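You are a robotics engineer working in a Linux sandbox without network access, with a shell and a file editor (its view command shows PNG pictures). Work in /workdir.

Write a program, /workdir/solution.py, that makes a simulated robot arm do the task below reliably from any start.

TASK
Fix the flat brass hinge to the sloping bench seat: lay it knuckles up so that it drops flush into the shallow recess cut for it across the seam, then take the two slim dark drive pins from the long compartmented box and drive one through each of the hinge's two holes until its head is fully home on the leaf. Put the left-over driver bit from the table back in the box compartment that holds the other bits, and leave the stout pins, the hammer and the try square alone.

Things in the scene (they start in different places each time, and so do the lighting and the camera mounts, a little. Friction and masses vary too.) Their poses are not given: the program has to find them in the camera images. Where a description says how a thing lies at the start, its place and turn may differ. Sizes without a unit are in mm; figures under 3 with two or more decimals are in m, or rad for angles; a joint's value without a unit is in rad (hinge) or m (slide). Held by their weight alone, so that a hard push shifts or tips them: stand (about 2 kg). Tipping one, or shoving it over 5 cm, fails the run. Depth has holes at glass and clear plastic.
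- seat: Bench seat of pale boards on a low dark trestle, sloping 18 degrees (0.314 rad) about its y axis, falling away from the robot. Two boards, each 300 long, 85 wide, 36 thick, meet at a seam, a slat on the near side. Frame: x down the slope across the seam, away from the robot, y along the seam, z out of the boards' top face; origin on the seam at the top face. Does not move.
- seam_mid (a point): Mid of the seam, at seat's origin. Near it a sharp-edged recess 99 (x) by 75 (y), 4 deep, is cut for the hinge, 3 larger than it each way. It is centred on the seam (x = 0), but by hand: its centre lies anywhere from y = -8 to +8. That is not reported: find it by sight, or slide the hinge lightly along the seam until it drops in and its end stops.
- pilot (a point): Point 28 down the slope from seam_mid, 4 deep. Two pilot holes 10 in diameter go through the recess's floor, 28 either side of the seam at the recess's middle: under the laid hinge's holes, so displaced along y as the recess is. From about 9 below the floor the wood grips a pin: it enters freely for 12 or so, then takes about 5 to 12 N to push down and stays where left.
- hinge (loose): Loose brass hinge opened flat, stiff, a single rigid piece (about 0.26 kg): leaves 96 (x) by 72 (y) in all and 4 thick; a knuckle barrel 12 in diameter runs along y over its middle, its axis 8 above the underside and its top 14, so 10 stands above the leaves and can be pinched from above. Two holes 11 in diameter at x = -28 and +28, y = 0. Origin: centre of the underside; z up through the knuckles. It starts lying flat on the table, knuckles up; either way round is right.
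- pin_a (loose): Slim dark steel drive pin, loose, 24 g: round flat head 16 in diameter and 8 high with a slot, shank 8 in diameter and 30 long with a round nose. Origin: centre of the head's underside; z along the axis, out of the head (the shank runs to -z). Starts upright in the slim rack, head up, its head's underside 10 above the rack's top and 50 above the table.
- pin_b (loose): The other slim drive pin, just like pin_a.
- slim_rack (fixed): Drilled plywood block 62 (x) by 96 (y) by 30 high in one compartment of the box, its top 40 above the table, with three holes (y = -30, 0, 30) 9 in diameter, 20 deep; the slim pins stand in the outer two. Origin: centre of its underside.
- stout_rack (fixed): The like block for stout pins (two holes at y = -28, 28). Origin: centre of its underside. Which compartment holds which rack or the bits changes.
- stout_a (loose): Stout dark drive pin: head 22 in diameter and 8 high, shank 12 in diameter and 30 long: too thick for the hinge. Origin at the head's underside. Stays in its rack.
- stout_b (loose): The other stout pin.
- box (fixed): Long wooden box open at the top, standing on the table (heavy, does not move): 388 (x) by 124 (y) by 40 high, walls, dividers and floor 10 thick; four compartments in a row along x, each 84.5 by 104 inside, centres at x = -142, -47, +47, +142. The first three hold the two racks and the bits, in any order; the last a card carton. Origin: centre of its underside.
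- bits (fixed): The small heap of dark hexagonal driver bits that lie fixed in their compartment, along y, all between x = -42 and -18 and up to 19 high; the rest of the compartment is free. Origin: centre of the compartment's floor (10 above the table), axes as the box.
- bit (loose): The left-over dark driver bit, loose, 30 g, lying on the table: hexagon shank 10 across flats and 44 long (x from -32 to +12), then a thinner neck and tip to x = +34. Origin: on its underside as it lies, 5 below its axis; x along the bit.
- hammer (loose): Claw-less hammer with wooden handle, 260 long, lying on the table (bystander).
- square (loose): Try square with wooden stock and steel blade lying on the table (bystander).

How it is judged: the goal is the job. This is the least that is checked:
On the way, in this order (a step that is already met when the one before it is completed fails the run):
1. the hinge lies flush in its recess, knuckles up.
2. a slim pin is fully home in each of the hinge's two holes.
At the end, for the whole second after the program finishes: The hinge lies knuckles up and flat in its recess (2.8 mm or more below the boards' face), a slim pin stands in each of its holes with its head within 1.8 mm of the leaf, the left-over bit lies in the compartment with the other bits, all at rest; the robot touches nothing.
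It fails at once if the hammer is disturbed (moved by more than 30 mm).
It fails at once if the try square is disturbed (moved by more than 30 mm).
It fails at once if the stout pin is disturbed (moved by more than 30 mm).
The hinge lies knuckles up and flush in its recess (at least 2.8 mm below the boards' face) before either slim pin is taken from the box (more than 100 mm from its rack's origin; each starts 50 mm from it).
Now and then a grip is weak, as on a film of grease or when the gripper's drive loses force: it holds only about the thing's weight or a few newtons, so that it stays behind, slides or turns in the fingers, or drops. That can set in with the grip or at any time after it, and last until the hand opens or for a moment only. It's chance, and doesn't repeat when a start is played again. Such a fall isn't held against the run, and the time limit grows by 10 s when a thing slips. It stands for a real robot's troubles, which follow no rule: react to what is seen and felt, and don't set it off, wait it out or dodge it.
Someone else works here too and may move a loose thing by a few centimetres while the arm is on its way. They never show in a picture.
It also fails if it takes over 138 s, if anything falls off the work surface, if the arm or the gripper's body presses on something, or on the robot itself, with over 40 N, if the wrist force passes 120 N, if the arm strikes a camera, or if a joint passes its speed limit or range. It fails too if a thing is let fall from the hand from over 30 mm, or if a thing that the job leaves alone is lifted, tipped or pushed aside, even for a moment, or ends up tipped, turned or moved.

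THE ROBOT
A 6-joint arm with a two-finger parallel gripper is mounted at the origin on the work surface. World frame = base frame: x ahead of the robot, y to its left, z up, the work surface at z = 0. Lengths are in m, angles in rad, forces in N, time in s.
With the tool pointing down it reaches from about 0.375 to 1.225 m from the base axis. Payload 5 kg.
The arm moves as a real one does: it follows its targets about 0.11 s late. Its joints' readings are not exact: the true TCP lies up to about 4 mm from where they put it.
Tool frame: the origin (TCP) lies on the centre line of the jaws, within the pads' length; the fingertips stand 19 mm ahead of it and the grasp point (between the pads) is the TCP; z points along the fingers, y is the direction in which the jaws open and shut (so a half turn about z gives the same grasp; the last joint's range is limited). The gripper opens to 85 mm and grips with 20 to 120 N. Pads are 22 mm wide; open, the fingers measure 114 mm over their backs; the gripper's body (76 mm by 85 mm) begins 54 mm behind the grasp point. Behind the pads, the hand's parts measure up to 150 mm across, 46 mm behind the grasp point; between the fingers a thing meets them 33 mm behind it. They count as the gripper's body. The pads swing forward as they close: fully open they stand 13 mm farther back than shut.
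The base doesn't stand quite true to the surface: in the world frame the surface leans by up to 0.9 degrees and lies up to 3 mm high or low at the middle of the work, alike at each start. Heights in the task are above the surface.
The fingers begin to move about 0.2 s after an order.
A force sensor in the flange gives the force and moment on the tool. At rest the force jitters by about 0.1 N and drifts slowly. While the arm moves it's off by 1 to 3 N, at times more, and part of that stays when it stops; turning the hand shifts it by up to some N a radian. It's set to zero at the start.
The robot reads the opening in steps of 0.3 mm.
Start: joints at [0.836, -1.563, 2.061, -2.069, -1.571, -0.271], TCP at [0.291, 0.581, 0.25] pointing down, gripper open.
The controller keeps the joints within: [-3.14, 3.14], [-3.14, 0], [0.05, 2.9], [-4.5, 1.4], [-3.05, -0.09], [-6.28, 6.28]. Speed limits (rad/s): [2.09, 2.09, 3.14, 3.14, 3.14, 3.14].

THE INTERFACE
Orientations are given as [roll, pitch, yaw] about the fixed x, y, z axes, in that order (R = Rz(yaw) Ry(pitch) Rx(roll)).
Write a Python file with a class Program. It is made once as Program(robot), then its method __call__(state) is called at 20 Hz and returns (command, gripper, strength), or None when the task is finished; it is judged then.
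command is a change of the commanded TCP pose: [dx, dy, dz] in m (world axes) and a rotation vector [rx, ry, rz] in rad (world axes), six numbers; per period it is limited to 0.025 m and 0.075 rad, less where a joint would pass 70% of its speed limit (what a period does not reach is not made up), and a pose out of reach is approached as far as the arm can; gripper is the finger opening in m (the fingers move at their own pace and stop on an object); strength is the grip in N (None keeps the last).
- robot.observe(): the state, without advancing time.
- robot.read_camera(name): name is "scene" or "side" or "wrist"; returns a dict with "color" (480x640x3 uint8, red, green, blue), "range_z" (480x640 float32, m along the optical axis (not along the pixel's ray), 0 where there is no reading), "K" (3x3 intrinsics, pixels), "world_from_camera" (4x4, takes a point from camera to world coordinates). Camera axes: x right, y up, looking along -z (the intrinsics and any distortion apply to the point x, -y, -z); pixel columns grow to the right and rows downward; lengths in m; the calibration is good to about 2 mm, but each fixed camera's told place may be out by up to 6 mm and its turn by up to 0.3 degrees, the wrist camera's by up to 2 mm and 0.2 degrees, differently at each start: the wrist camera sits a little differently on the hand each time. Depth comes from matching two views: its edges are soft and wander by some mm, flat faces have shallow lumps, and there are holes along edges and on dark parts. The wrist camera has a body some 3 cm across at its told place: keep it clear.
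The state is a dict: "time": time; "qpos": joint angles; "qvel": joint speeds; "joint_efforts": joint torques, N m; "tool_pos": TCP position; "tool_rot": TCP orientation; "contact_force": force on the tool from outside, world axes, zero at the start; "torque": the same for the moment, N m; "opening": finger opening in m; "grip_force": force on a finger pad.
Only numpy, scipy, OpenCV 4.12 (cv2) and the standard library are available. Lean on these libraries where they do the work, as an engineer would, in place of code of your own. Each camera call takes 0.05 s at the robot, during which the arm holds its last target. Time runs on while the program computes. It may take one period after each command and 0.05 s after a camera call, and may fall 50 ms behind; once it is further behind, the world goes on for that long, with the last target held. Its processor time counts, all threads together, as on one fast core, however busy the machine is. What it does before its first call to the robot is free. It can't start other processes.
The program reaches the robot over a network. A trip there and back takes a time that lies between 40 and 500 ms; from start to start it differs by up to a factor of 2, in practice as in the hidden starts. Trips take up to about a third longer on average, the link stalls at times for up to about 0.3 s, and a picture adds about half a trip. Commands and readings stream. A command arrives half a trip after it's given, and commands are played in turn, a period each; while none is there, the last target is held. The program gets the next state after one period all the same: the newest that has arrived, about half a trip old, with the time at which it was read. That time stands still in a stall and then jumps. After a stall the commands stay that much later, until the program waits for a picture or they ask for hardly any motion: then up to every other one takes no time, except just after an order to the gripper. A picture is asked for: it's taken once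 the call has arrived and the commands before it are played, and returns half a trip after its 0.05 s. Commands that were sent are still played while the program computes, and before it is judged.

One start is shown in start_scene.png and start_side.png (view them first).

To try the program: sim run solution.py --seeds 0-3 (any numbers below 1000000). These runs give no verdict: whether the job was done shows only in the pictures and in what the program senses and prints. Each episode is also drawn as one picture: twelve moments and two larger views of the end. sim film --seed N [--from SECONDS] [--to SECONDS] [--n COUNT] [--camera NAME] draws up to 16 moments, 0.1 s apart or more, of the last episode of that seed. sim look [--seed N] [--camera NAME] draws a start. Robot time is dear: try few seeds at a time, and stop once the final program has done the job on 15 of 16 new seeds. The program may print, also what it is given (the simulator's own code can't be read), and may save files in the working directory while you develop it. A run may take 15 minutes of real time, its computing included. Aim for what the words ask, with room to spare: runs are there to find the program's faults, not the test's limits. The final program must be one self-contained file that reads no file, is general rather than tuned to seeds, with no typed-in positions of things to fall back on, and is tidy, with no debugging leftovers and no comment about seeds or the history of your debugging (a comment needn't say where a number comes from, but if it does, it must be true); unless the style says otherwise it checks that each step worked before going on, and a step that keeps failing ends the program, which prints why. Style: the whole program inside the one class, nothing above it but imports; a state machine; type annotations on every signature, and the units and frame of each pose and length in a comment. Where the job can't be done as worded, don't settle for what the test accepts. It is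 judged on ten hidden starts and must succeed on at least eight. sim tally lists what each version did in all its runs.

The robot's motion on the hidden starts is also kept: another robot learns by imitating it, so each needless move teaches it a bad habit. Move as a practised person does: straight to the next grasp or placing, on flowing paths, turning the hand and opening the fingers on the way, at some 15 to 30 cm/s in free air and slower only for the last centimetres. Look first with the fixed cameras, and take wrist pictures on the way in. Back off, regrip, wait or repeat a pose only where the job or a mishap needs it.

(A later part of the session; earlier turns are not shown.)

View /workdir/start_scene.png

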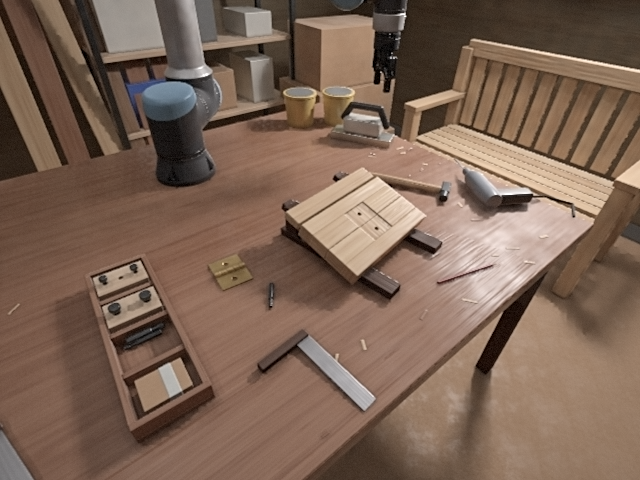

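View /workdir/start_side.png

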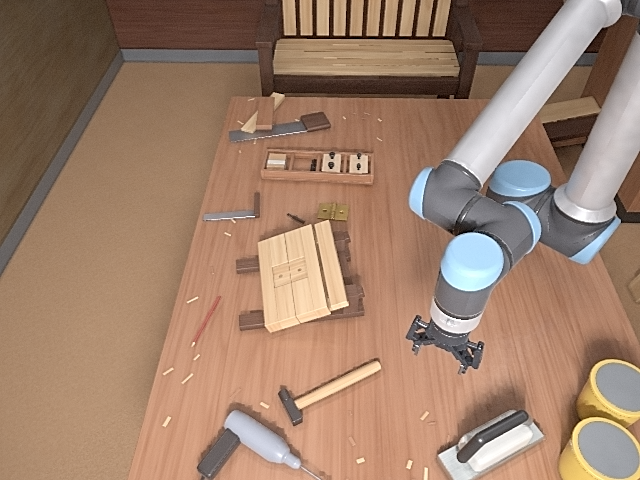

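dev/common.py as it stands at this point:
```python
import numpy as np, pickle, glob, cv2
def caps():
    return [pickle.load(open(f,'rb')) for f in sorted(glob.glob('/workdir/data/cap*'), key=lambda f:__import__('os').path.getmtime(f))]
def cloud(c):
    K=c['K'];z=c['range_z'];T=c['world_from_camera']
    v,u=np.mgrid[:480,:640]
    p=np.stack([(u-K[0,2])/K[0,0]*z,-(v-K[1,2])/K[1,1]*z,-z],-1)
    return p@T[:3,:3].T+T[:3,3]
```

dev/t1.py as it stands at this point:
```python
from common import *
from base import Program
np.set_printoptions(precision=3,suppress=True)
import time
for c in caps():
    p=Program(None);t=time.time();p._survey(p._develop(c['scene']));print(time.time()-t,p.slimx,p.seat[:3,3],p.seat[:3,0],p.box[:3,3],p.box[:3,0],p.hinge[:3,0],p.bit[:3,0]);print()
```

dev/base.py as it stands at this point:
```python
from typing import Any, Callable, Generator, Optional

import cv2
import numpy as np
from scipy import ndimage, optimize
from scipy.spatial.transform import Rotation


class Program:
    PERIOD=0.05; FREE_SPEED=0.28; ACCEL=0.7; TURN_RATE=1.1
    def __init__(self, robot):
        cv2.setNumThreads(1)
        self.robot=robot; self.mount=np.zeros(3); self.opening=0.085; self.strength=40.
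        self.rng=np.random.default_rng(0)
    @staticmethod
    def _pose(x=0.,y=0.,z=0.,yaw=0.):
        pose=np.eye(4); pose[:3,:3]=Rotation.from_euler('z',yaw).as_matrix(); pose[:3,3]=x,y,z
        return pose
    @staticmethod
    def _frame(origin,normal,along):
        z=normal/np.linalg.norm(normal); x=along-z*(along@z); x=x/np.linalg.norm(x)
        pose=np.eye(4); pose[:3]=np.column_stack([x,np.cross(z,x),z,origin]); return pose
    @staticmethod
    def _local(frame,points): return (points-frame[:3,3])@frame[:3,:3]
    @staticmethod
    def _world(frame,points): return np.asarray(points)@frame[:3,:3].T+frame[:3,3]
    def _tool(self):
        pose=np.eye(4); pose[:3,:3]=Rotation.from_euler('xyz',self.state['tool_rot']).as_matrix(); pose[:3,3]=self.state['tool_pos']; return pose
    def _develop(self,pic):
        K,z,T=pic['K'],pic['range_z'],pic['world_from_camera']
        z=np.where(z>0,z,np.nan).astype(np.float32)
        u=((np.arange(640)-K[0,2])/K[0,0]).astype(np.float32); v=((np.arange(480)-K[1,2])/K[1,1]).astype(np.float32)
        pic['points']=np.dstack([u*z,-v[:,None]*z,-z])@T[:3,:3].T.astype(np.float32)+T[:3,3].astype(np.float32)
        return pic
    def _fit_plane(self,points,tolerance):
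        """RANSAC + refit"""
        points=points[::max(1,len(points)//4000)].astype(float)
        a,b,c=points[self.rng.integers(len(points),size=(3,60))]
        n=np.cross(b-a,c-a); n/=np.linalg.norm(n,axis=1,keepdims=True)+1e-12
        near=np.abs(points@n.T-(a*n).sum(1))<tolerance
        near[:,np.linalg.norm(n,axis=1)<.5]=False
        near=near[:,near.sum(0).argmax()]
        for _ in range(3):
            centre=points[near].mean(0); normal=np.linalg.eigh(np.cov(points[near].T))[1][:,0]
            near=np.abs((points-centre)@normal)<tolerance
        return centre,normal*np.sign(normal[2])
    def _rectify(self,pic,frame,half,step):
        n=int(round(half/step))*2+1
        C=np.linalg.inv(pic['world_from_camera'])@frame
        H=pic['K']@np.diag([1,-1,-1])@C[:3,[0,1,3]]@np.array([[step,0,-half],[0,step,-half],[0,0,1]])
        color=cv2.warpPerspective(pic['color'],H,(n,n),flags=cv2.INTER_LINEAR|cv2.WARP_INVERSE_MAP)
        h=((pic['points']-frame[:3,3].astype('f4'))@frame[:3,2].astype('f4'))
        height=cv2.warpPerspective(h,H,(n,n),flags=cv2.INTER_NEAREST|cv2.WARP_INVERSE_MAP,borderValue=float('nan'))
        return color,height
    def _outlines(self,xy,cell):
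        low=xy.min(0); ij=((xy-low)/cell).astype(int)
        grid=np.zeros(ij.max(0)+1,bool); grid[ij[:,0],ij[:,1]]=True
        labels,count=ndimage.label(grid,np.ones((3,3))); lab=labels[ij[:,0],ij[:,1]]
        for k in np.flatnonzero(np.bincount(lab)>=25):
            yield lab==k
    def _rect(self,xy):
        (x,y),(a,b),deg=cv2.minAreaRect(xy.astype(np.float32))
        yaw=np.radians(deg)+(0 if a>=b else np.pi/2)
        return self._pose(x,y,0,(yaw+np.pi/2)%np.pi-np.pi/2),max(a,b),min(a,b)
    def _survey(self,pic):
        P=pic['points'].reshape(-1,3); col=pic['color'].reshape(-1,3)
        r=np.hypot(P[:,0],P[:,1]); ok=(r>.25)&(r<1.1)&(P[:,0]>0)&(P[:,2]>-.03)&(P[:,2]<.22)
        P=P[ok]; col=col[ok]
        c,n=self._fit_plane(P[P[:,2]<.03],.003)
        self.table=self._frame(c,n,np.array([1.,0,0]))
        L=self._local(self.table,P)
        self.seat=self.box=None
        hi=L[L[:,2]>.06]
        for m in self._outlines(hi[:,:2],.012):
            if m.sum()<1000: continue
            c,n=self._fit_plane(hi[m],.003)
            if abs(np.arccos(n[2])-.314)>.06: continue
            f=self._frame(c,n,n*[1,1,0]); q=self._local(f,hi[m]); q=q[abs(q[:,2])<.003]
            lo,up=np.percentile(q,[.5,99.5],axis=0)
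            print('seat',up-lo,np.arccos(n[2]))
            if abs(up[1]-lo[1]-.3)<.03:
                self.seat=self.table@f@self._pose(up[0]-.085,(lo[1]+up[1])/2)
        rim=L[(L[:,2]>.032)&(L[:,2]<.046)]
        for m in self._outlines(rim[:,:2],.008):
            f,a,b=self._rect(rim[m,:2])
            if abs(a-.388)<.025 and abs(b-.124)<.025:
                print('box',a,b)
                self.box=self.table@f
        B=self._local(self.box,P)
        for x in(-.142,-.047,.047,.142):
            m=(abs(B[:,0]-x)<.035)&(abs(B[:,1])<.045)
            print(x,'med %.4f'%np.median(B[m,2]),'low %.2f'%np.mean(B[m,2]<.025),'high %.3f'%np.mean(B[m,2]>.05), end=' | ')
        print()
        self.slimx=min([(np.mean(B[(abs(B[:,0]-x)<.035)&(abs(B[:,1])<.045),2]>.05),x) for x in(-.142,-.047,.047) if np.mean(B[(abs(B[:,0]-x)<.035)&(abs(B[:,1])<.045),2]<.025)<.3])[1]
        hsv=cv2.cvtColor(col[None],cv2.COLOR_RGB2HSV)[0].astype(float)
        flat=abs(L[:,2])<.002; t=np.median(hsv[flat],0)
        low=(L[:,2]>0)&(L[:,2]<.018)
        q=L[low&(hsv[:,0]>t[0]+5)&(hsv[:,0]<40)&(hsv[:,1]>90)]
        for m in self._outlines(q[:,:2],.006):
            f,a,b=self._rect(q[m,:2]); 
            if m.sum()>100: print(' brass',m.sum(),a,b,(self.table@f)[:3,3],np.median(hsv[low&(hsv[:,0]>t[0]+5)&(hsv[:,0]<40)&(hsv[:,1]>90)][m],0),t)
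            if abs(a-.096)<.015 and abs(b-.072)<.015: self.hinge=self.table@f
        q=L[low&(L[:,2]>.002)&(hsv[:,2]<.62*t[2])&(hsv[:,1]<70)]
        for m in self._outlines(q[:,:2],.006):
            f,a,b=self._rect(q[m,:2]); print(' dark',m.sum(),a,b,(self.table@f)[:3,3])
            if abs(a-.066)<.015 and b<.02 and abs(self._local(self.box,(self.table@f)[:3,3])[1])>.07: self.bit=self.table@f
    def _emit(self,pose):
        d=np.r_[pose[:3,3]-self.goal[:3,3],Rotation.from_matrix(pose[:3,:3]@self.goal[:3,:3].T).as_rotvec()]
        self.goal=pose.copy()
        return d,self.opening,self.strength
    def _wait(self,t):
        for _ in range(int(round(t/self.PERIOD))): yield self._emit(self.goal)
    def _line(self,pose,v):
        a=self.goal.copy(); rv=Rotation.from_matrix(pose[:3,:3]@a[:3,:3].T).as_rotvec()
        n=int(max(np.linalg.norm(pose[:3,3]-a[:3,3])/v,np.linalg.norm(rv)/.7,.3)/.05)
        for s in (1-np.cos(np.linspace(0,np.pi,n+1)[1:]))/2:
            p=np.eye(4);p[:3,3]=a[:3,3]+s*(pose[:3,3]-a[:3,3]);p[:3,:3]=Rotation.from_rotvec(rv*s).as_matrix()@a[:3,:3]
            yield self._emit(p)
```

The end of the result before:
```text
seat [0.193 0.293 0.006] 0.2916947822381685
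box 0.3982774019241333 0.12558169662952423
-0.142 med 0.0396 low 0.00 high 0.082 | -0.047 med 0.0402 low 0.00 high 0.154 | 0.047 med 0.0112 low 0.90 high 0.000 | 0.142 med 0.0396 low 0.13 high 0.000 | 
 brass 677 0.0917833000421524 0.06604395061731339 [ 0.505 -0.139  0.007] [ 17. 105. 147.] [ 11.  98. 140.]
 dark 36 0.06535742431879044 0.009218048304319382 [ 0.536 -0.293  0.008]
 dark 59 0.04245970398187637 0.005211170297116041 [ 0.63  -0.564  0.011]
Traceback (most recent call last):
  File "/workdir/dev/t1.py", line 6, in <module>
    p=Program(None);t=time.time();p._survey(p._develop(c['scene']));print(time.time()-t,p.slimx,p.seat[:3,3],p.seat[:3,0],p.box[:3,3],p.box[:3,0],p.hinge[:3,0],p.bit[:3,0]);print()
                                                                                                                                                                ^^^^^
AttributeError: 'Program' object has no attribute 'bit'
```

```bash
cd /workdir/dev; cat > t2.py <<'E'
from common import *
from base import Program
import io,contextlib
np.set_printoptions(precision=1,suppress=True,linewidth=200)
rows=[];r2=[]
for c in caps():
    p=Program(None);pic=p._develop(c['scene'])
    with contextlib.redirect_stdout(io.StringIO()): p._survey(pic)
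    q=p._local(p.seat,pic['points'].reshape(-1,3));q=q[(abs(q[:,1])<.13)&(abs(q[:,1])>.05)&(abs(q[:,2])<.03)]
    print(np.array([np.median(q[abs(q[:,0]-x)<.005,2])*1000 if (abs(q[:,0]-x)<.005).any() else np.nan for x in np.arange(-.16,.1,.01)]))
    f=p.table.copy();f[:3,3]=p._world(p.table,p._local(p.table,np.array([.62,-.15,0]))*[1,1,0]+[0,0,.004])
    col,h=p._rectify(pic,f,.15,.0013)
    hsv=cv2.cvtColor(col,cv2.COLOR_RGB2HSV)
    cm=lambda a,lo,hi:cv2.applyColorMap(np.clip((np.nan_to_num(a.astype(float))-lo)/(hi-lo)*255,0,255).astype('u1'),cv2.COLORMAP_TURBO)
    rows.append(np.vstack([col[...,::-1],cm(h,-.006,.01),cm(hsv[...,0],5,25),cm(hsv[...,1],0,200),cm(hsv[...,2],0,200)]))
cv2.imwrite('../pics/h.png',np.hstack(rows))
E
python3 t2.py 2>/dev/null
```

View /workdir/pics/h.png

```text
[  nan -29.4 -28.6 -23.3 -15.7  -2.2  -0.5  -0.7  -0.8  -2.5  -0.4   2.3   1.9   1.5   0.9   0.8   1.1   1.1   0.5   0.2   0.   -0.1  -0.5  -0.7  -1.   -1.2]
[  nan -29.4 -26.8 -19.3 -11.4  -1.4  -0.5  -0.8  -1.3  -1.5   1.6   2.9   2.1   2.    1.7   1.5   1.1   1.1   0.7   0.8   0.7   0.4  -0.4  -0.7  -1.3  -1. ]
```

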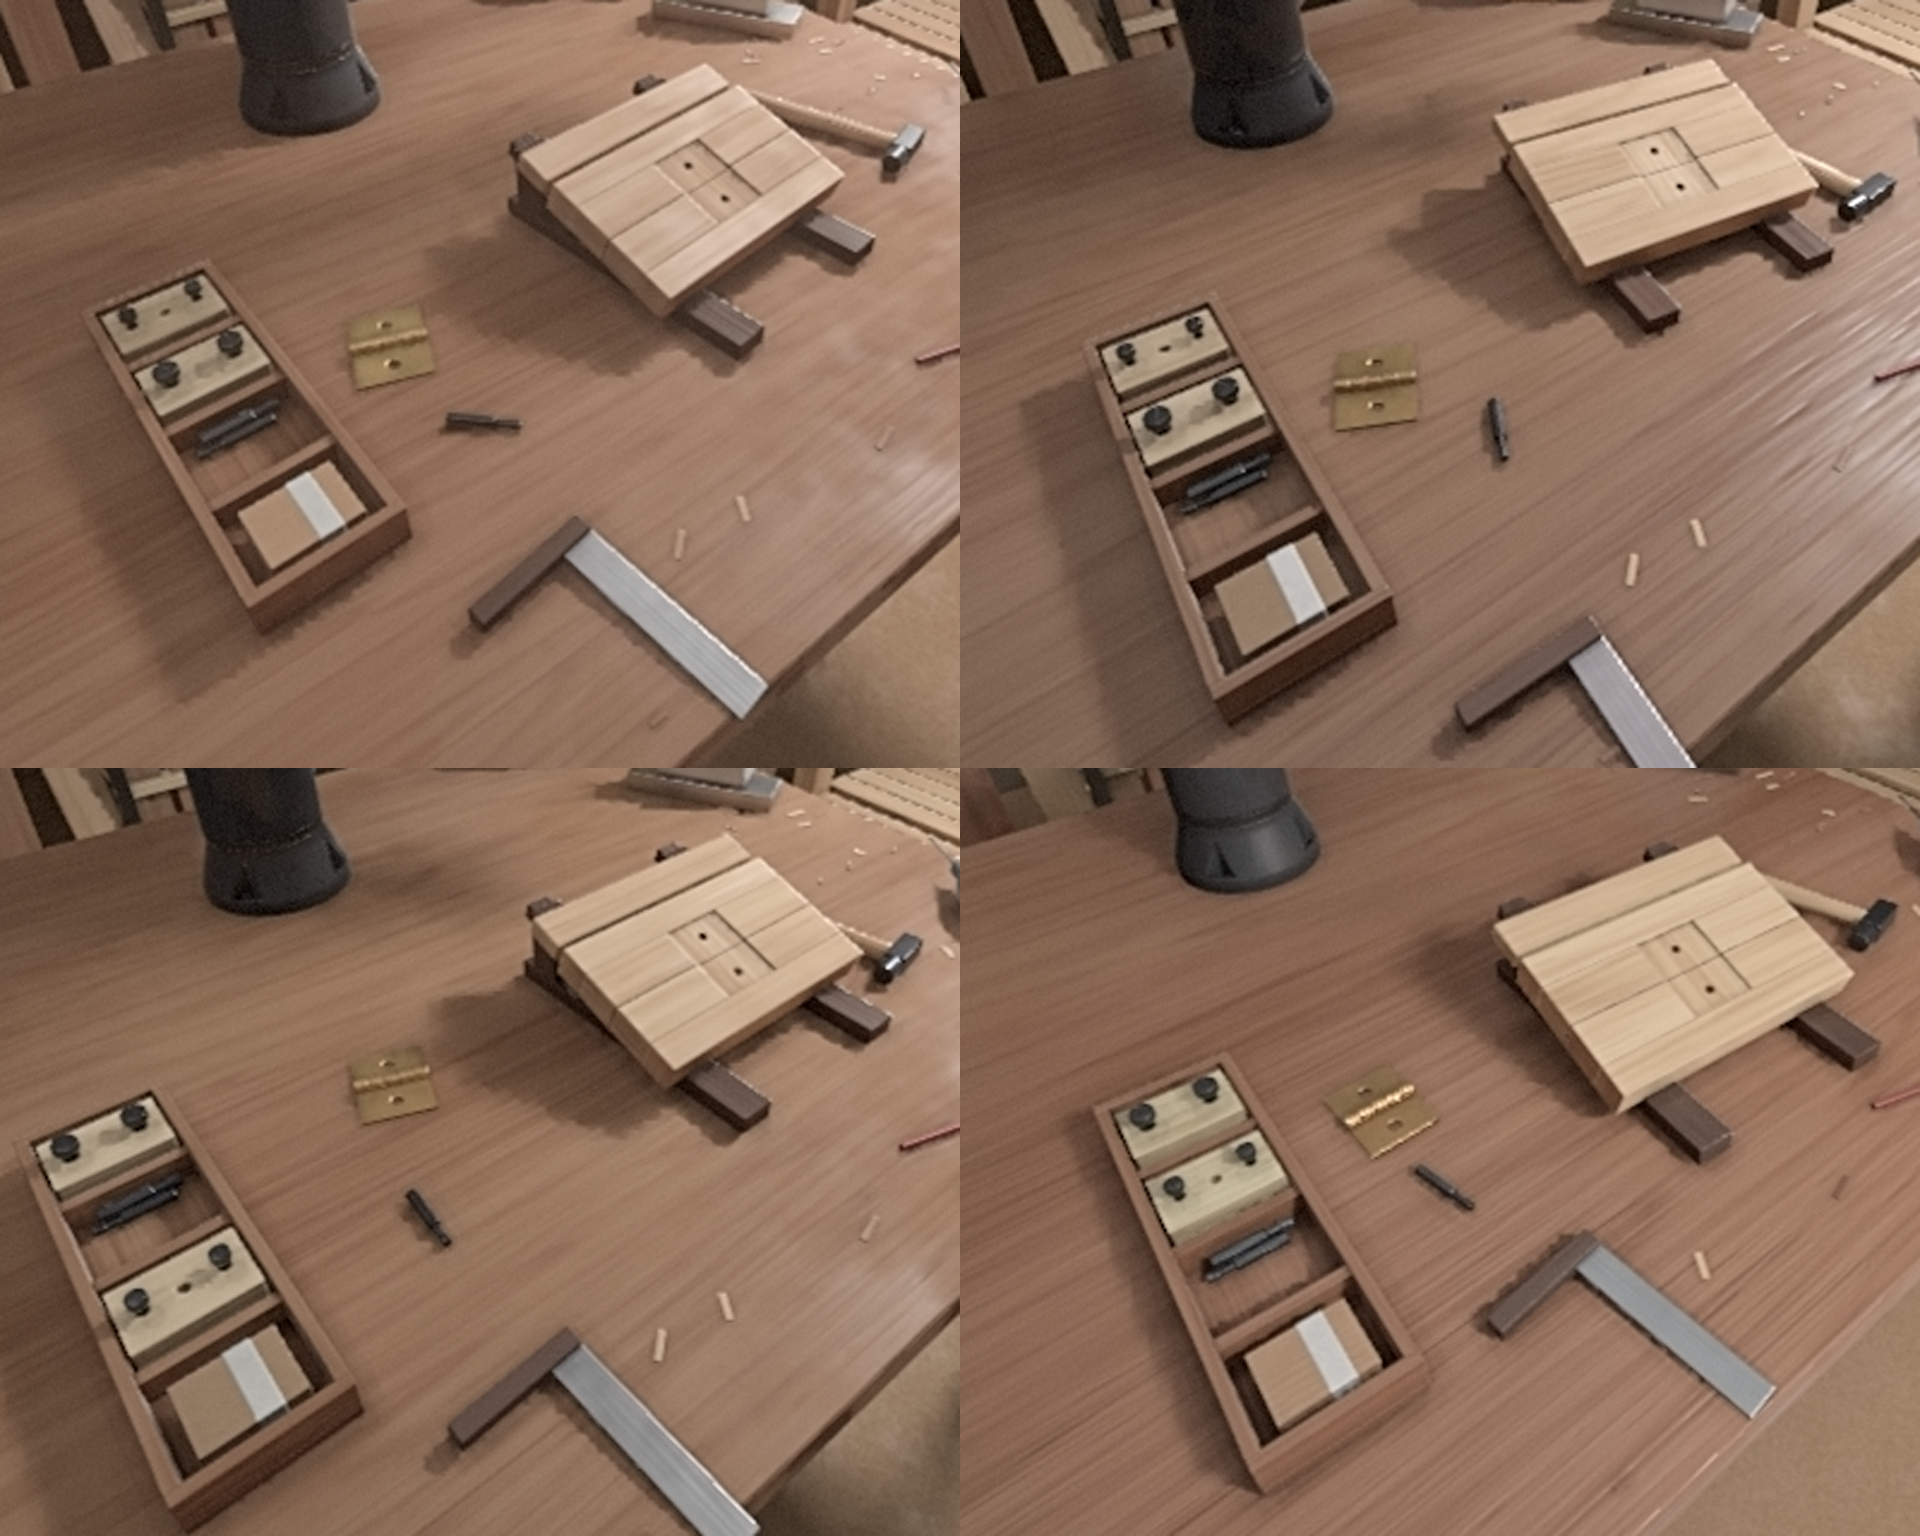

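```bash
cd /workdir/dev; sed -i 's/if abs(a-.388)<.025 and abs(b-.124)<.025:/if a>.3: print("cand",a,b)\n            if abs(a-.388)<.04 and abs(b-.124)<.04:/' base.py; sed -i 's/with contextlib.redirect_stdout(io.StringIO()): //; /np.median(q/d' t2.py; python3 t2.py
```

View /workdir/pics/h.png

```text
seat [0.2 0.3 0. ] 0.2916947822381685
cand 0.3982774019241333 0.12558169662952423
box 0.3982774019241333 0.12558169662952423
cand 0.31104129552841187 0.13052694499492645
-0.142 med 0.0396 low 0.00 high 0.082 | -0.047 med 0.0402 low 0.00 high 0.154 | 0.047 med 0.0112 low 0.90 high 0.000 | 0.142 med 0.0396 low 0.13 high 0.000 | 
 brass 677 0.0917833000421524 0.06604395061731339 [ 0.5 -0.1  0. ] [ 17. 105. 147.] [ 11.  98. 140.]
 dark 36 0.06535742431879044 0.009218048304319382 [ 0.5 -0.3  0. ]
 dark 59 0.04245970398187637 0.005211170297116041 [ 0.6 -0.6  0. ]
seat [0.2 0.3 0. ] 0.2856084206085744
cand 0.4018861949443817 0.1254478245973587
box 0.4018861949443817 0.1254478245973587
cand 0.32798081636428833 0.12047848105430603
-0.142 med 0.0406 low 0.00 high 0.090 | -0.047 med 0.0402 low 0.00 high 0.157 | 0.047 med 0.0106 low 0.91 high 0.000 | 0.142 med 0.0396 low 0.15 high 0.000 | 
 brass 556 0.08974355459213257 0.06539799273014069 [ 0.6 -0.1 -0. ] [ 17. 108. 136.] [ 11.  88. 135.]
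 dark 63 0.07570674270391464 0.01804085075855255 [ 0.6 -0.3 -0. ]
 dark 87 0.02754817344248295 0.01381365954875946 [ 0.6 -0.6  0. ]
 dark 25 0.04739738628268242 0.003455763915553689 [ 0.7 -0.1 -0. ]
 dark 41 0.07674118876457214 0.024585066363215446 [ 0.9 -0.1 -0. ]
seat [0.2 0.3 0. ] 0.29697619649075535
cand 0.4010142982006073 0.12597526609897614
box 0.4010142982006073 0.12597526609897614
cand 0.32728877663612366 0.113089419901371
-0.142 med 0.0405 low 0.00 high 0.162 | -0.047 med 0.0109 low 0.89 high 0.000 | 0.047 med 0.0405 low 0.00 high 0.089 | 0.142 med 0.0397 low 0.16 high 0.000 | 
Traceback (most recent call last):
  File "/workdir/dev/t2.py", line 8, in <module>
    p._survey(pic)
    ~~~~~~~~~^^^^^
  File "/workdir/dev/base.py", line 100, in _survey
    for m in self._outlines(q[:,:2],.006):
             ~~~~~~~~~~~~~~^^^^^^^^^^^^^^
  File "/workdir/dev/base.py", line 56, in _outlines
    low=xy.min(0); ij=((xy-low)/cell).astype(int)
ValueError: zero-size array to reduction operation minimum which has no identity
```

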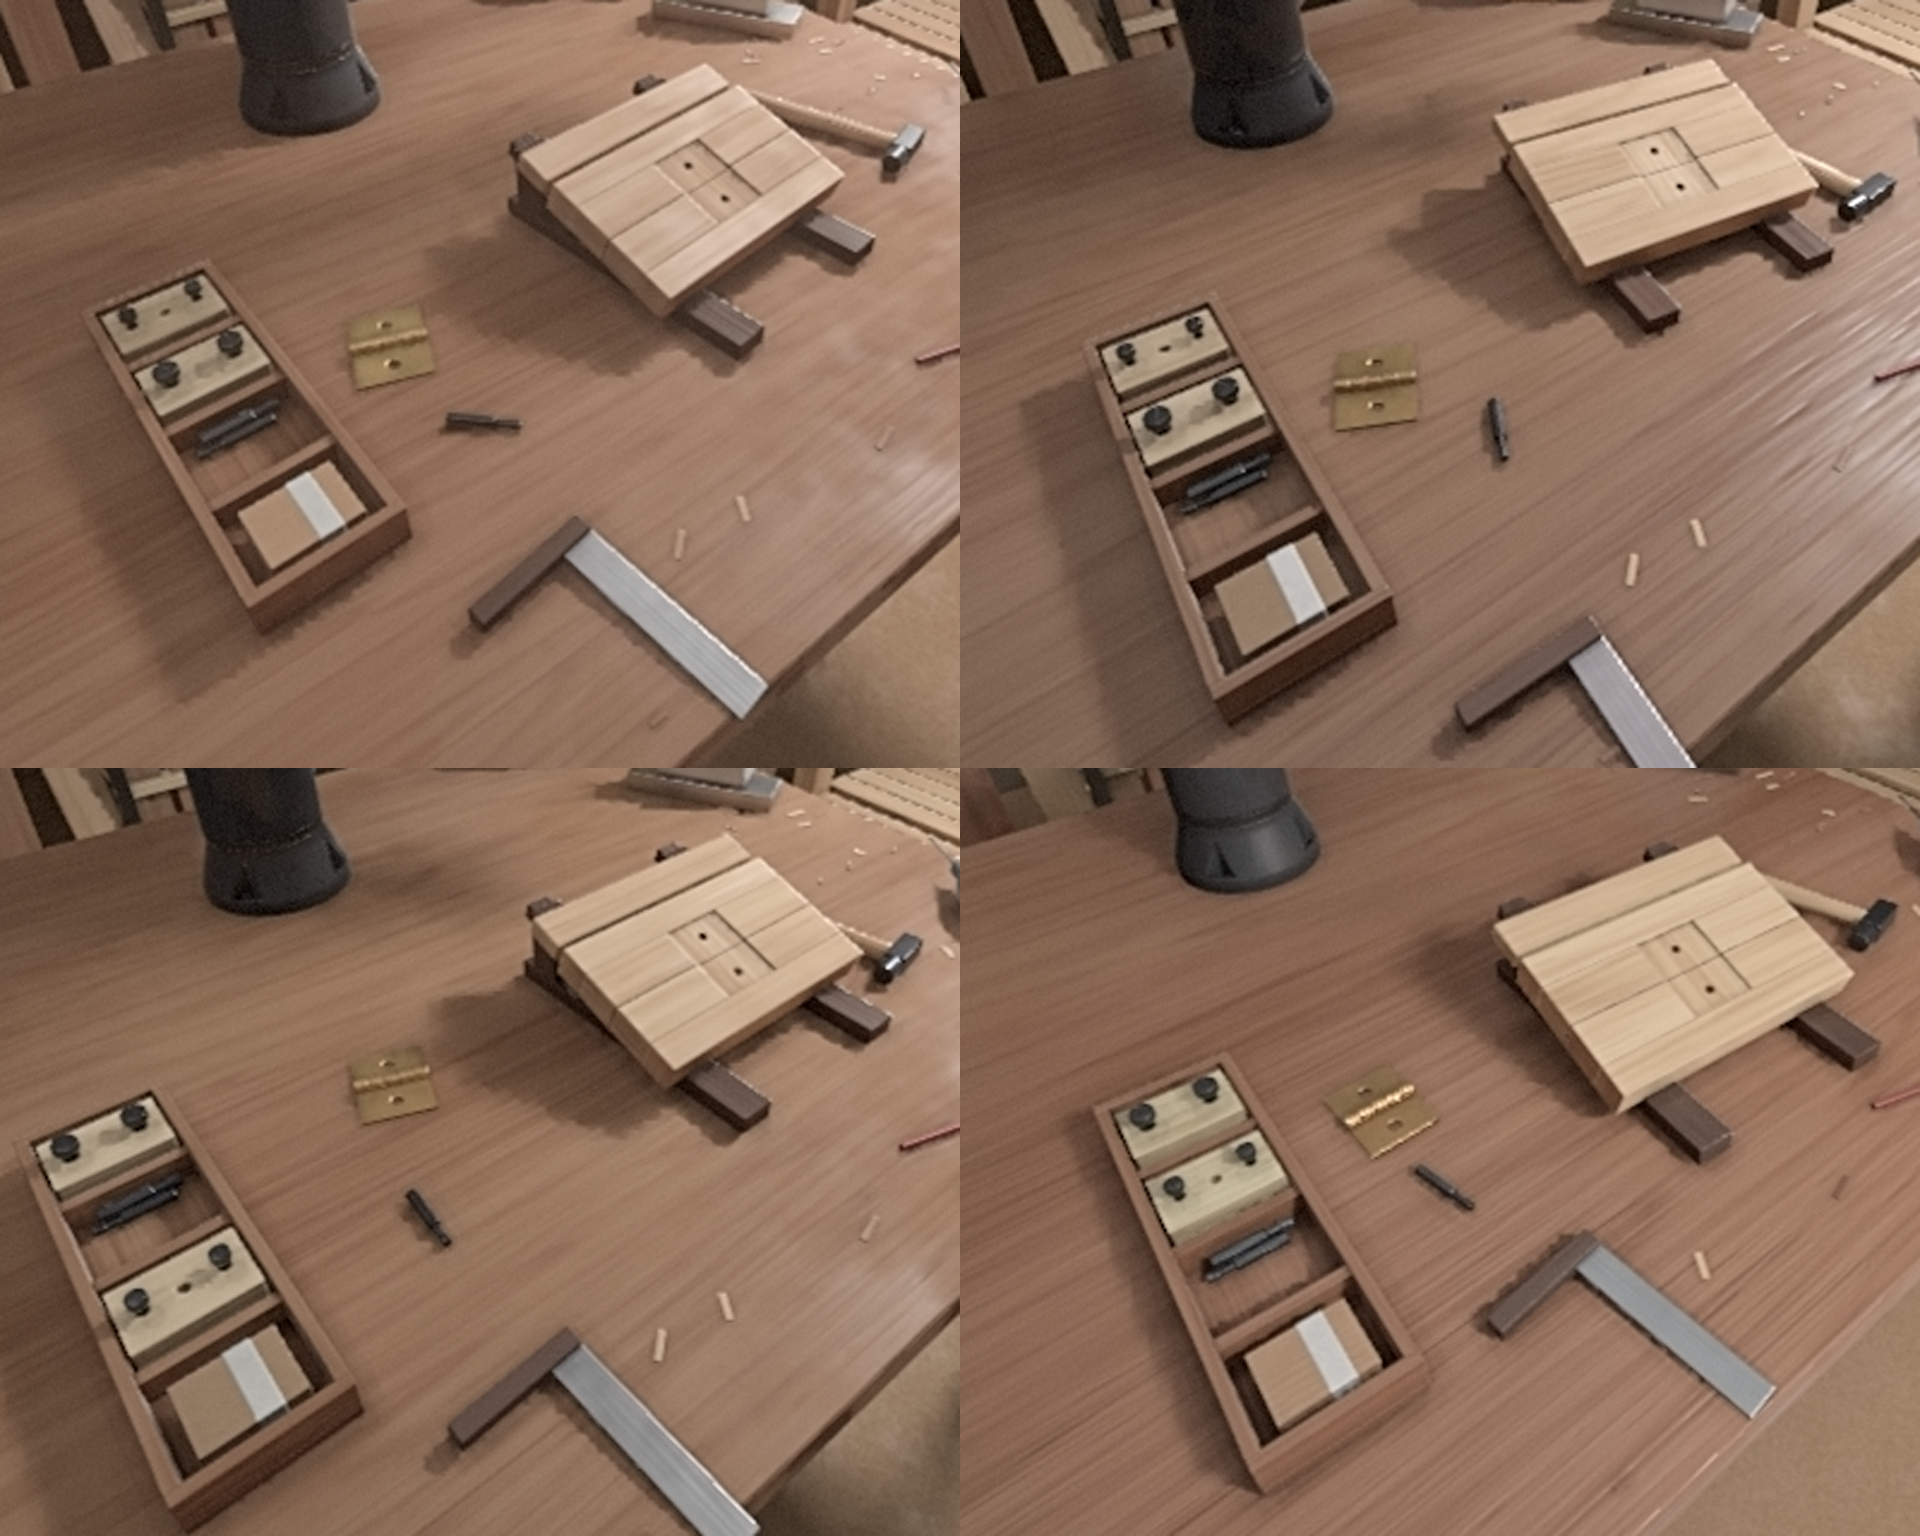

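```bash
cd /workdir/dev; sed -i 's/        low=xy.min(0); ij=/        if len(xy)<25: return\n        low=xy.min(0); ij=/' base.py; sed -i 's/np.array(\[.62,-.15,0\])/np.array([.58,-.2,0])/' t2.py; python3 t2.py | grep -E "brass|box"
```

View /workdir/pics/h.png

```text
box 0.3982774019241333 0.12558169662952423
 brass 677 0.0917833000421524 0.06604395061731339 [ 0.5 -0.1  0. ] [ 17. 105. 147.] [ 11.  98. 140.]
box 0.4018861949443817 0.1254478245973587
 brass 556 0.08974355459213257 0.06539799273014069 [ 0.6 -0.1 -0. ] [ 17. 108. 136.] [ 11.  88. 135.]
box 0.4010142982006073 0.12597526609897614
box 0.3963392376899719 0.12389662861824036
box 0.40010395646095276 0.1252136528491974
 brass 380 0.08790282160043716 0.062460143119096756 [ 0.5 -0.1  0. ] [ 17. 110. 132.] [ 11.  92. 146.]
box 0.4022553265094757 0.1256972849369049
 brass 535 0.08905810862779617 0.06685435026884079 [ 0.5 -0.1  0. ] [ 18. 101. 186.] [ 12.  92. 144.]
box 0.39865872263908386 0.12537837028503418
 brass 691 0.09200946986675262 0.06624436378479004 [ 0.5 -0.1  0. ] [ 17. 107. 137.] [ 11.  88. 132.]
box 0.40104249119758606 0.1260085105895996
 brass 176 0.060200922191143036 0.035901814699172974 [ 0.6 -0.1  0. ] [ 18. 102. 160.] [ 12.  98. 137.]
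```

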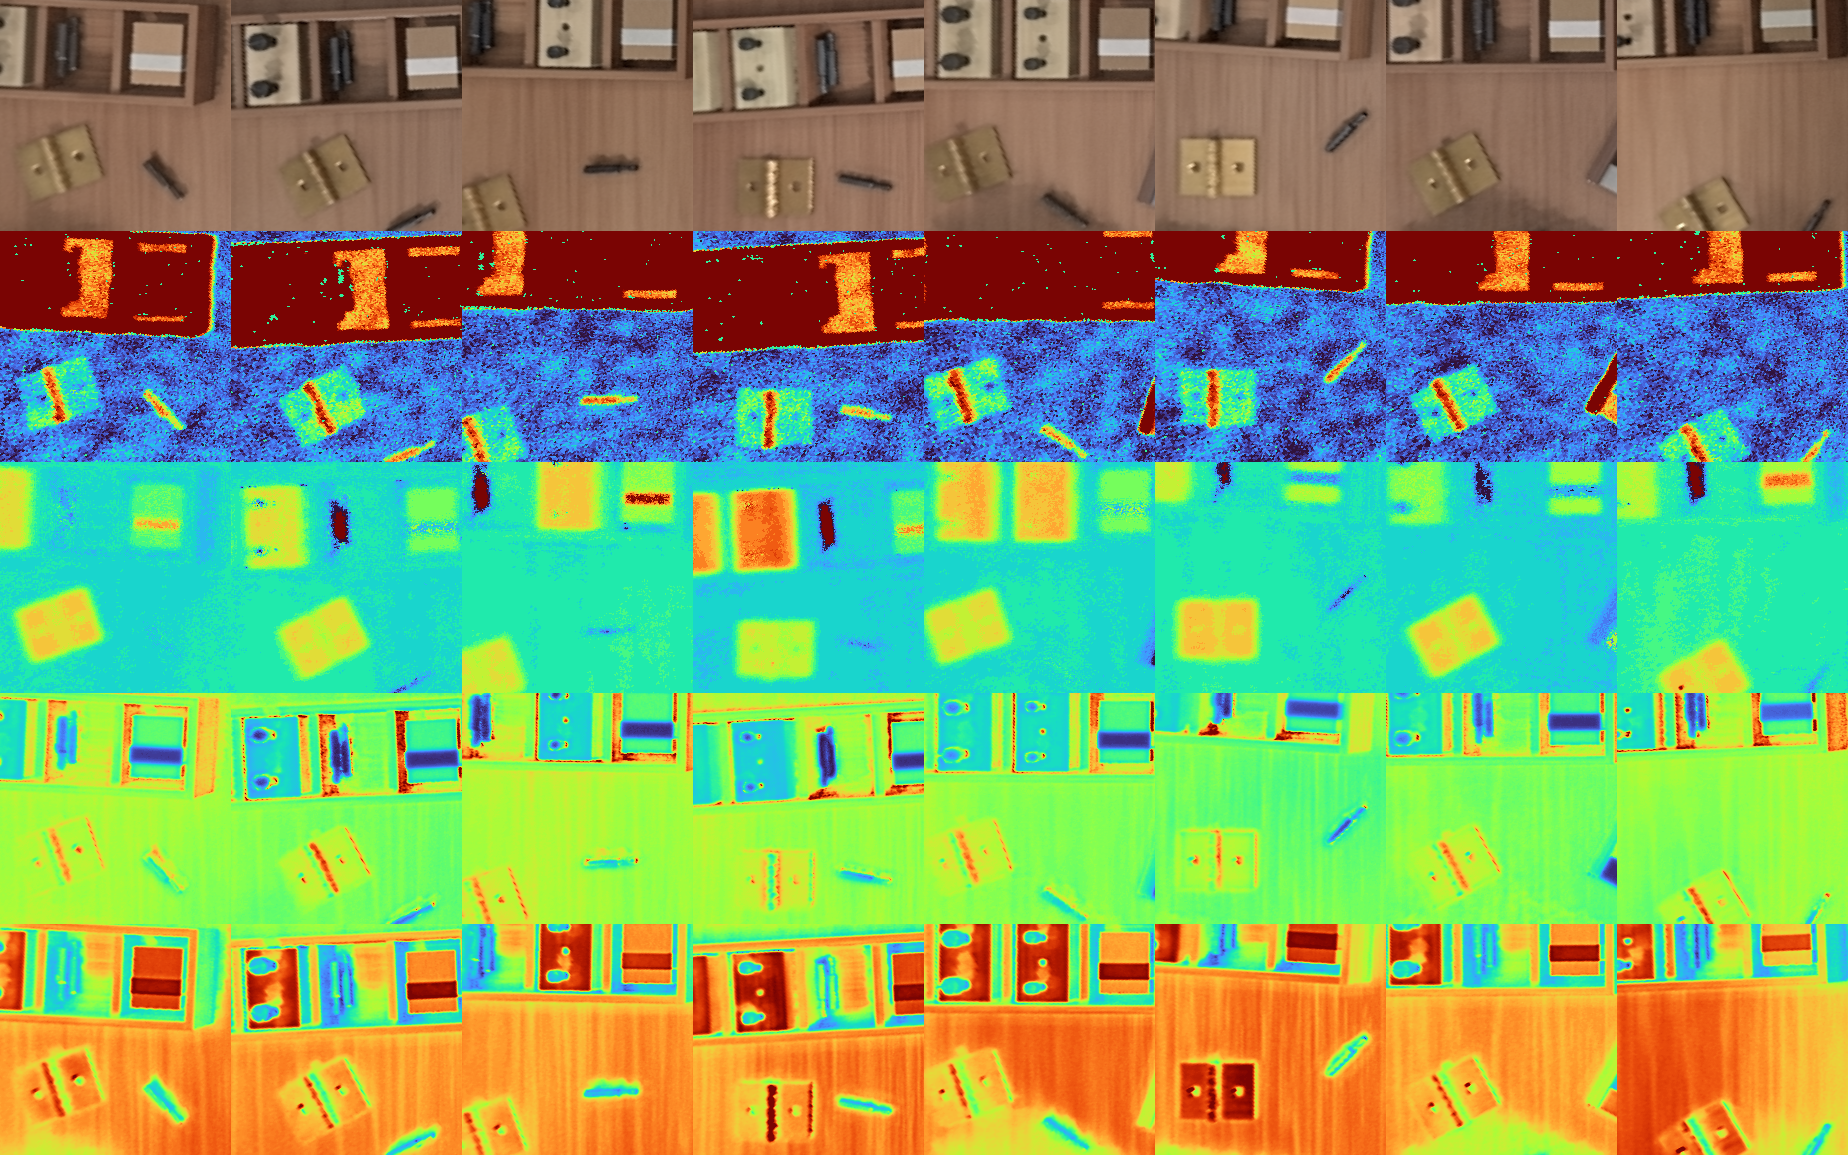

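```bash
cd /workdir/dev; python3 - <<'E'
s=open('base.py').read()
a=s.index("        hsv=cv2.cvtColor(col[None]"); b=s.index("    def _emit")
s=s[:a]+'''        hsv=cv2.cvtColor(col[None].astype('f4'),cv2.COLOR_RGB2HSV)[0].astype(float)
        flat=abs(L[:,2])<.002; t=np.median(hsv[flat],0)
        low=(L[:,2]>0)&(L[:,2]<.018)&((abs(B[:,0])>.2)|(abs(B[:,1])>.068))
        q=L[low&(hsv[:,0]>t[0]+6)&(hsv[:,0]<80)]
        for m in self._outlines(q[:,:2],.006):
            f,a,b=self._rect(q[m,:2]); 
            if m.sum()>100: print(' brass',m.sum(),a,b,(self.table@f)[:3,3])
            if abs(a-.096)<.015 and abs(b-.072)<.015: self.hinge=self.table@f
        q=L[low&(L[:,2]>.003)&(hsv[:,2]<.55*t[2])]
        for m in self._outlines(q[:,:2],.006):
            f,a,b=self._rect(q[m,:2]); print(' dark',m.sum(),a,b,(self.table@f)[:3,3])
            if abs(a-.066)<.015 and b<.022 and f is not None and (self.table@f)[1,3]>-.4 and (self.table@f)[1,3]<0: self.bit=self.table@f
'''+s[b:]
s=s.replace("c,n=self._fit_plane(hi[m],.003)\n","c,n=self._fit_plane(hi[m],.003)\n            w=hi[m];d=(w-c)@(n*[1,1,0])/np.hypot(*n[:2]);c,n=self._fit_plane(w[d>np.percentile(d,99)-.15],.002)\n")
open('base.py','w').write(s)
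E
cat >> t1.py <<'E'
    print('  hinge in seat',p._local(p.seat,p.hinge[:3,3]),'bit',p._local(p.seat,p.bit[:3,3]),'in box',p._local(p.box,p.hinge[:3,3]),p._local(p.box,p.bit[:3,3]))
E
python3 t1.py | grep -vE "^cand|^box|^-0.142"
```

```text
seat [0.189 0.292 0.006] 0.3122589851752534
 brass 929 0.10243705660104752 0.07403711974620819 [ 0.504 -0.138  0.007]
 dark 186 0.21117280423641205 0.012521762400865555 [0.499 0.084 0.004]
 dark 170 0.0439019650220871 0.008899850770831108 [ 0.627 -0.564  0.011]
 dark 164 0.10213236510753632 0.04515552520751953 [0.665 0.31  0.001]
 dark 73 0.06231873482465744 0.007226361893117428 [ 0.646 -0.12   0.006]
 dark 181 0.0933646559715271 0.03945522382855415 [0.69  0.112 0.003]
 dark 77 0.13615158200263977 0.017624394968152046 [ 0.76   0.672 -0.004]
 dark 190 0.1060507744550705 0.04529077932238579 [ 0.815 -0.167  0.005]
0.05038571357727051 -0.142 [0.539 0.214 0.088] [ 0.943  0.114 -0.314] [ 0.512 -0.292  0.008] [ 0.999  0.053 -0.006] [ 0.942 -0.335 -0.002] [ 0.706  0.708 -0.012]

  hinge in seat [-0.047 -0.344 -0.105] bit [ 0.089 -0.344 -0.061] in box [0.    0.154 0.   ] [0.143 0.165 0.   ]
seat [0.184 0.293 0.006] 0.3131042635884051
 brass 1084 0.10363073647022247 0.07476508617401123 [ 0.548 -0.121 -0.003]
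 dark 57 0.13842037320137024 0.009065681137144566 [ 0.12   0.601 -0.014]
 dark 206 0.2692776918411255 0.05106719583272934 [ 0.525  0.134 -0.007]
 dark 32 0.08369757980108261 0.013436101377010345 [ 0.578  0.216 -0.009]
 dark 175 0.13409477472305298 0.053044095635414124 [ 0.633  0.321 -0.01 ]
 dark 99 0.02505755051970482 0.006333758123219013 [ 0.625 -0.556  0.004]
 dark 66 0.06970685720443726 0.01063566654920578 [ 0.663 -0.063 -0.004]
 dark 76 0.08882169425487518 0.02605806477367878 [ 0.648  0.472 -0.013]
 dark 136 0.16756372153759003 0.08493003249168396 [ 0.731  0.657 -0.016]
 dark 204 0.1086428090929985 0.02190813235938549 [ 0.867 -0.169 -0.003]
0.042273759841918945 -0.142 [0.502 0.264 0.076] [ 0.939 -0.151 -0.308] [ 0.563 -0.273 -0.   ] [ 0.999 -0.043 -0.002] [ 0.885 -0.466  0.006] [ 0.931 -0.364  0.004]

  hinge in seat [ 0.126 -0.373 -0.049] bit [ 0.225 -0.298 -0.017] in box [-0.022  0.15   0.   ] [0.09  0.214 0.   ]
seat [0.187 0.295 0.006] 0.31835185898020796
 brass 737 0.0970127135515213 0.06969496607780457 [ 0.453 -0.073  0.001]
 dark 40 0.09984587877988815 0.010865088552236557 [ 0.108  0.599 -0.005]
 dark 372 0.33518874645233154 0.04728979989886284 [ 0.558  0.138 -0.002]
 dark 125 0.06380636990070343 0.010880470275878906 [ 0.625 -0.133  0.   ]
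 dark 163 0.09811829030513763 0.0353008508682251 [ 0.674  0.35  -0.005]
 dark 42 0.027663523331284523 0.020815890282392502 [ 0.65   0.456 -0.007]
 dark 39 0.06340345740318298 0.02093740738928318 [ 0.704  0.62  -0.009]
 dark 69 0.1020558625459671 0.021477341651916504 [ 0.761  0.683 -0.01 ]
 dark 56 0.035118598490953445 0.002017964841797948 [ 0.744 -0.335  0.002]
 dark 251 0.13813360035419464 0.10647671669721603 [ 0.862 -0.169 -0.   ]
0.04499554634094238 0.047 [0.544 0.264 0.082] [ 0.948  0.029 -0.318] [ 0.543 -0.318  0.003] [ 1.     0.019 -0.006] [ 0.935 -0.353 -0.001] [ 1.    -0.028 -0.005]

  hinge in seat [-0.07  -0.333 -0.113] bit [ 0.092 -0.399 -0.06 ] in box [-0.085  0.246  0.   ] [0.086 0.183 0.   ]
seat [0.188 0.292 0.006] 0.3115461122496339
 brass 978 0.0977599173784256 0.07456524670124054 [ 0.536 -0.107 -0.002]
 dark 103 0.24077017605304718 0.006448133382946253 [ 0.559  0.079 -0.004]
 dark 177 0.0795070007443428 0.03470625728368759 [ 0.607 -0.556  0.004]
 dark 80 0.0671926811337471 0.009869609028100967 [ 0.654 -0.116 -0.002]
 dark 78 0.05814236402511597 0.0447046160697937 [ 0.654  0.453 -0.01 ]
 dark 62 0.1194085031747818 0.010809360072016716 [ 0.678  0.634 -0.012]
 dark 131 0.08636569231748581 0.005800716113299131 [ 0.734  0.076 -0.005]
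 dark 141 0.0856308713555336 0.008637594059109688 [ 0.748  0.275 -0.007]
 dark 27 0.015139564871788025 0.0019711717031896114 [ 0.791 -0.16  -0.002]
 dark 29 0.07448605448007584 0.0036670793779194355 [ 0.828 -0.075 -0.003]
0.04446220397949219 -0.047 [0.613 0.201 0.079] [ 0.949 -0.073 -0.308] [ 0.595 -0.269  0.   ] [ 0.998 -0.055 -0.001] [ 1.     0.013 -0.002] [ 0.995  0.099 -0.003]

  hinge in seat [-0.026 -0.312 -0.098] bit [ 0.249 -0.26  -0.01 ] in box [-0.068  0.159  0.   ] [0.222 0.206 0.   ]
seat [0.188 0.295 0.006] 0.30764770908985234
 brass 855 0.10136523842811584 0.07399646937847137 [ 0.484 -0.137  0.004]
 dark 334 0.3329428732395172 0.05609918013215065 [ 0.624  0.059 -0.   ]
 dark 102 0.06568241864442825 0.011538702994585037 [ 0.615 -0.079  0.002]
 dark 26 0.0176258347928524 0.005172024015337229 [ 0.597  0.489 -0.007]
 dark 177 0.034152790904045105 0.013106431812047958 [ 0.624 -0.557  0.01 ]
 dark 40 0.09044577926397324 0.02422858215868473 [ 0.689  0.63  -0.01 ]
 dark 216 0.13316598534584045 0.052668675780296326 [ 0.727  0.265 -0.004]
 dark 154 0.12367691099643707 0.055532705038785934 [ 0.762 -0.133  0.002]
 dark 45 0.0908535048365593 0.013471344485878944 [ 0.76   0.697 -0.012]
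0.04305434226989746 0.047 [0.608 0.183 0.084] [ 0.95   0.036 -0.31 ] [ 0.566 -0.303  0.006] [ 1.     0.005 -0.007] [ 0.95  -0.312 -0.002] [ 0.845  0.535 -0.015]

  hinge in seat [-0.104 -0.313 -0.123] bit [ 0.023 -0.26  -0.083] in box [-0.081  0.166 -0.   ] [ 0.05   0.224 -0.   ]
seat [0.192 0.293 0.006] 0.30845458469866327
 brass 991 0.10422243177890778 0.07749274373054504 [ 0.509 -0.132  0.001]
 dark 29 0.09227726608514786 0.012801077216863632 [ 0.496  0.056 -0.002]
 dark 25 0.06182146444916725 0.008723164908587933 [ 0.518  0.464 -0.01 ]
 dark 207 0.20576561987400055 0.04385913163423538 [ 0.654  0.036 -0.003]
 dark 107 0.11852654069662094 0.08234082162380219 [ 0.644  0.475 -0.011]
 dark 63 0.13962629437446594 0.013189569115638733 [ 0.67   0.638 -0.014]
 dark 178 0.03296571224927902 0.012479270808398724 [ 0.63  -0.558  0.008]
 dark 78 0.06632669270038605 0.011595557443797588 [ 0.679 -0.181  0.001]
 dark 169 0.1042536124587059 0.03521336242556572 [ 0.742  0.236 -0.007]
 dark 62 0.07844926416873932 0.012532251887023449 [ 0.762  0.691 -0.015]
 dark 165 0.10776855796575546 0.03875366598367691 [ 0.778 -0.18   0.   ]
 dark 25 0.05051889270544052 0.0017889715963974595 [ 0.844 -0.143 -0.001]
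0.045172929763793945 -0.142 [0.6   0.174 0.08 ] [ 0.938 -0.165 -0.306] [ 0.512 -0.35   0.005] [ 0.998  0.067 -0.007] [ 1.     0.01  -0.006] [ 0.691 -0.723  0.009]

  hinge in seat [-0.011 -0.316 -0.092] bit [ 0.157 -0.336 -0.039] in box [ 0.011  0.218 -0.   ] [ 0.178  0.157 -0.   ]
seat [0.187 0.293 0.006] 0.3122294302844352
 brass 1058 0.10607993602752686 0.07605661451816559 [ 0.515 -0.123  0.002]
 brass 431 0.062126025557518005 0.031793151050806046 [ 0.658 -0.549  0.007]
 brass 594 0.1569400131702423 0.023050308227539062 [ 0.79  -0.086 -0.   ]
 dark 123 0.23579123616218567 0.009090999141335487 [ 0.553  0.044 -0.001]
 dark 93 0.06969930976629257 0.012080675922334194 [ 0.603 -0.038  0.   ]
 dark 116 0.029897529631853104 0.006016524974256754 [ 0.621 -0.555  0.008]
 dark 217 0.10048435628414154 0.03441976010799408 [ 0.73   0.037 -0.002]
 dark 25 0.04953423887491226 0.018950192257761955 [ 0.697  0.103 -0.002]
 dark 206 0.11004552990198135 0.038617223501205444 [ 0.743  0.234 -0.004]
 dark 90 0.13035988807678223 0.043083444237709045 [ 0.772 -0.118  0.   ]
 dark 50 0.027712132781744003 0.01359950564801693 [ 0.757 -0.204  0.002]
0.04531073570251465 -0.142 [0.609 0.17  0.083] [ 0.946 -0.083 -0.312] [ 0.55  -0.325  0.005] [ 1.    -0.005 -0.006] [ 0.882 -0.471  0.001] [ 0.942 -0.335 -0.001]

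  hinge in seat [-0.039 -0.298 -0.103] bit [ 0.037 -0.206 -0.078] in box [-0.036  0.201  0.   ] [0.052 0.287 0.   ]
seat [0.183 0.293 0.006] 0.3156741409140392
 brass 891 0.10281952470541 0.07298049330711365 [ 0.54  -0.065  0.001]
 dark 407 0.3321254849433899 0.05368418246507645 [ 0.634  0.086 -0.001]
 dark 116 0.03218408674001694 0.009300511330366135 [ 0.626 -0.56   0.008]
 dark 66 0.0873258113861084 0.02029329724609852 [ 0.641  0.477 -0.007]
 dark 90 0.06729967892169952 0.010702678933739662 [ 0.688 -0.063  0.001]
 dark 159 0.08837064355611801 0.02118901163339615 [ 0.713  0.312 -0.005]
 dark 30 0.026320913806557655 0.011370675638318062 [ 0.733  0.622 -0.009]
 dark 67 0.10849222540855408 0.01323332916945219 [ 0.763  0.694 -0.01 ]
 dark 207 0.1082400307059288 0.03223031759262085 [ 0.81  -0.089  0.001]
0.04282522201538086 -0.047 [0.597 0.208 0.083] [ 0.928  0.198 -0.315] [ 0.526 -0.333  0.005] [ 0.999 -0.036 -0.002] [ 0.872 -0.49   0.005] [ 0.543 -0.84   0.011]

  hinge in seat [-0.081 -0.253 -0.117] bit [ 0.057 -0.283 -0.072] in box [0.004 0.268 0.   ] [0.152 0.275 0.   ]
```

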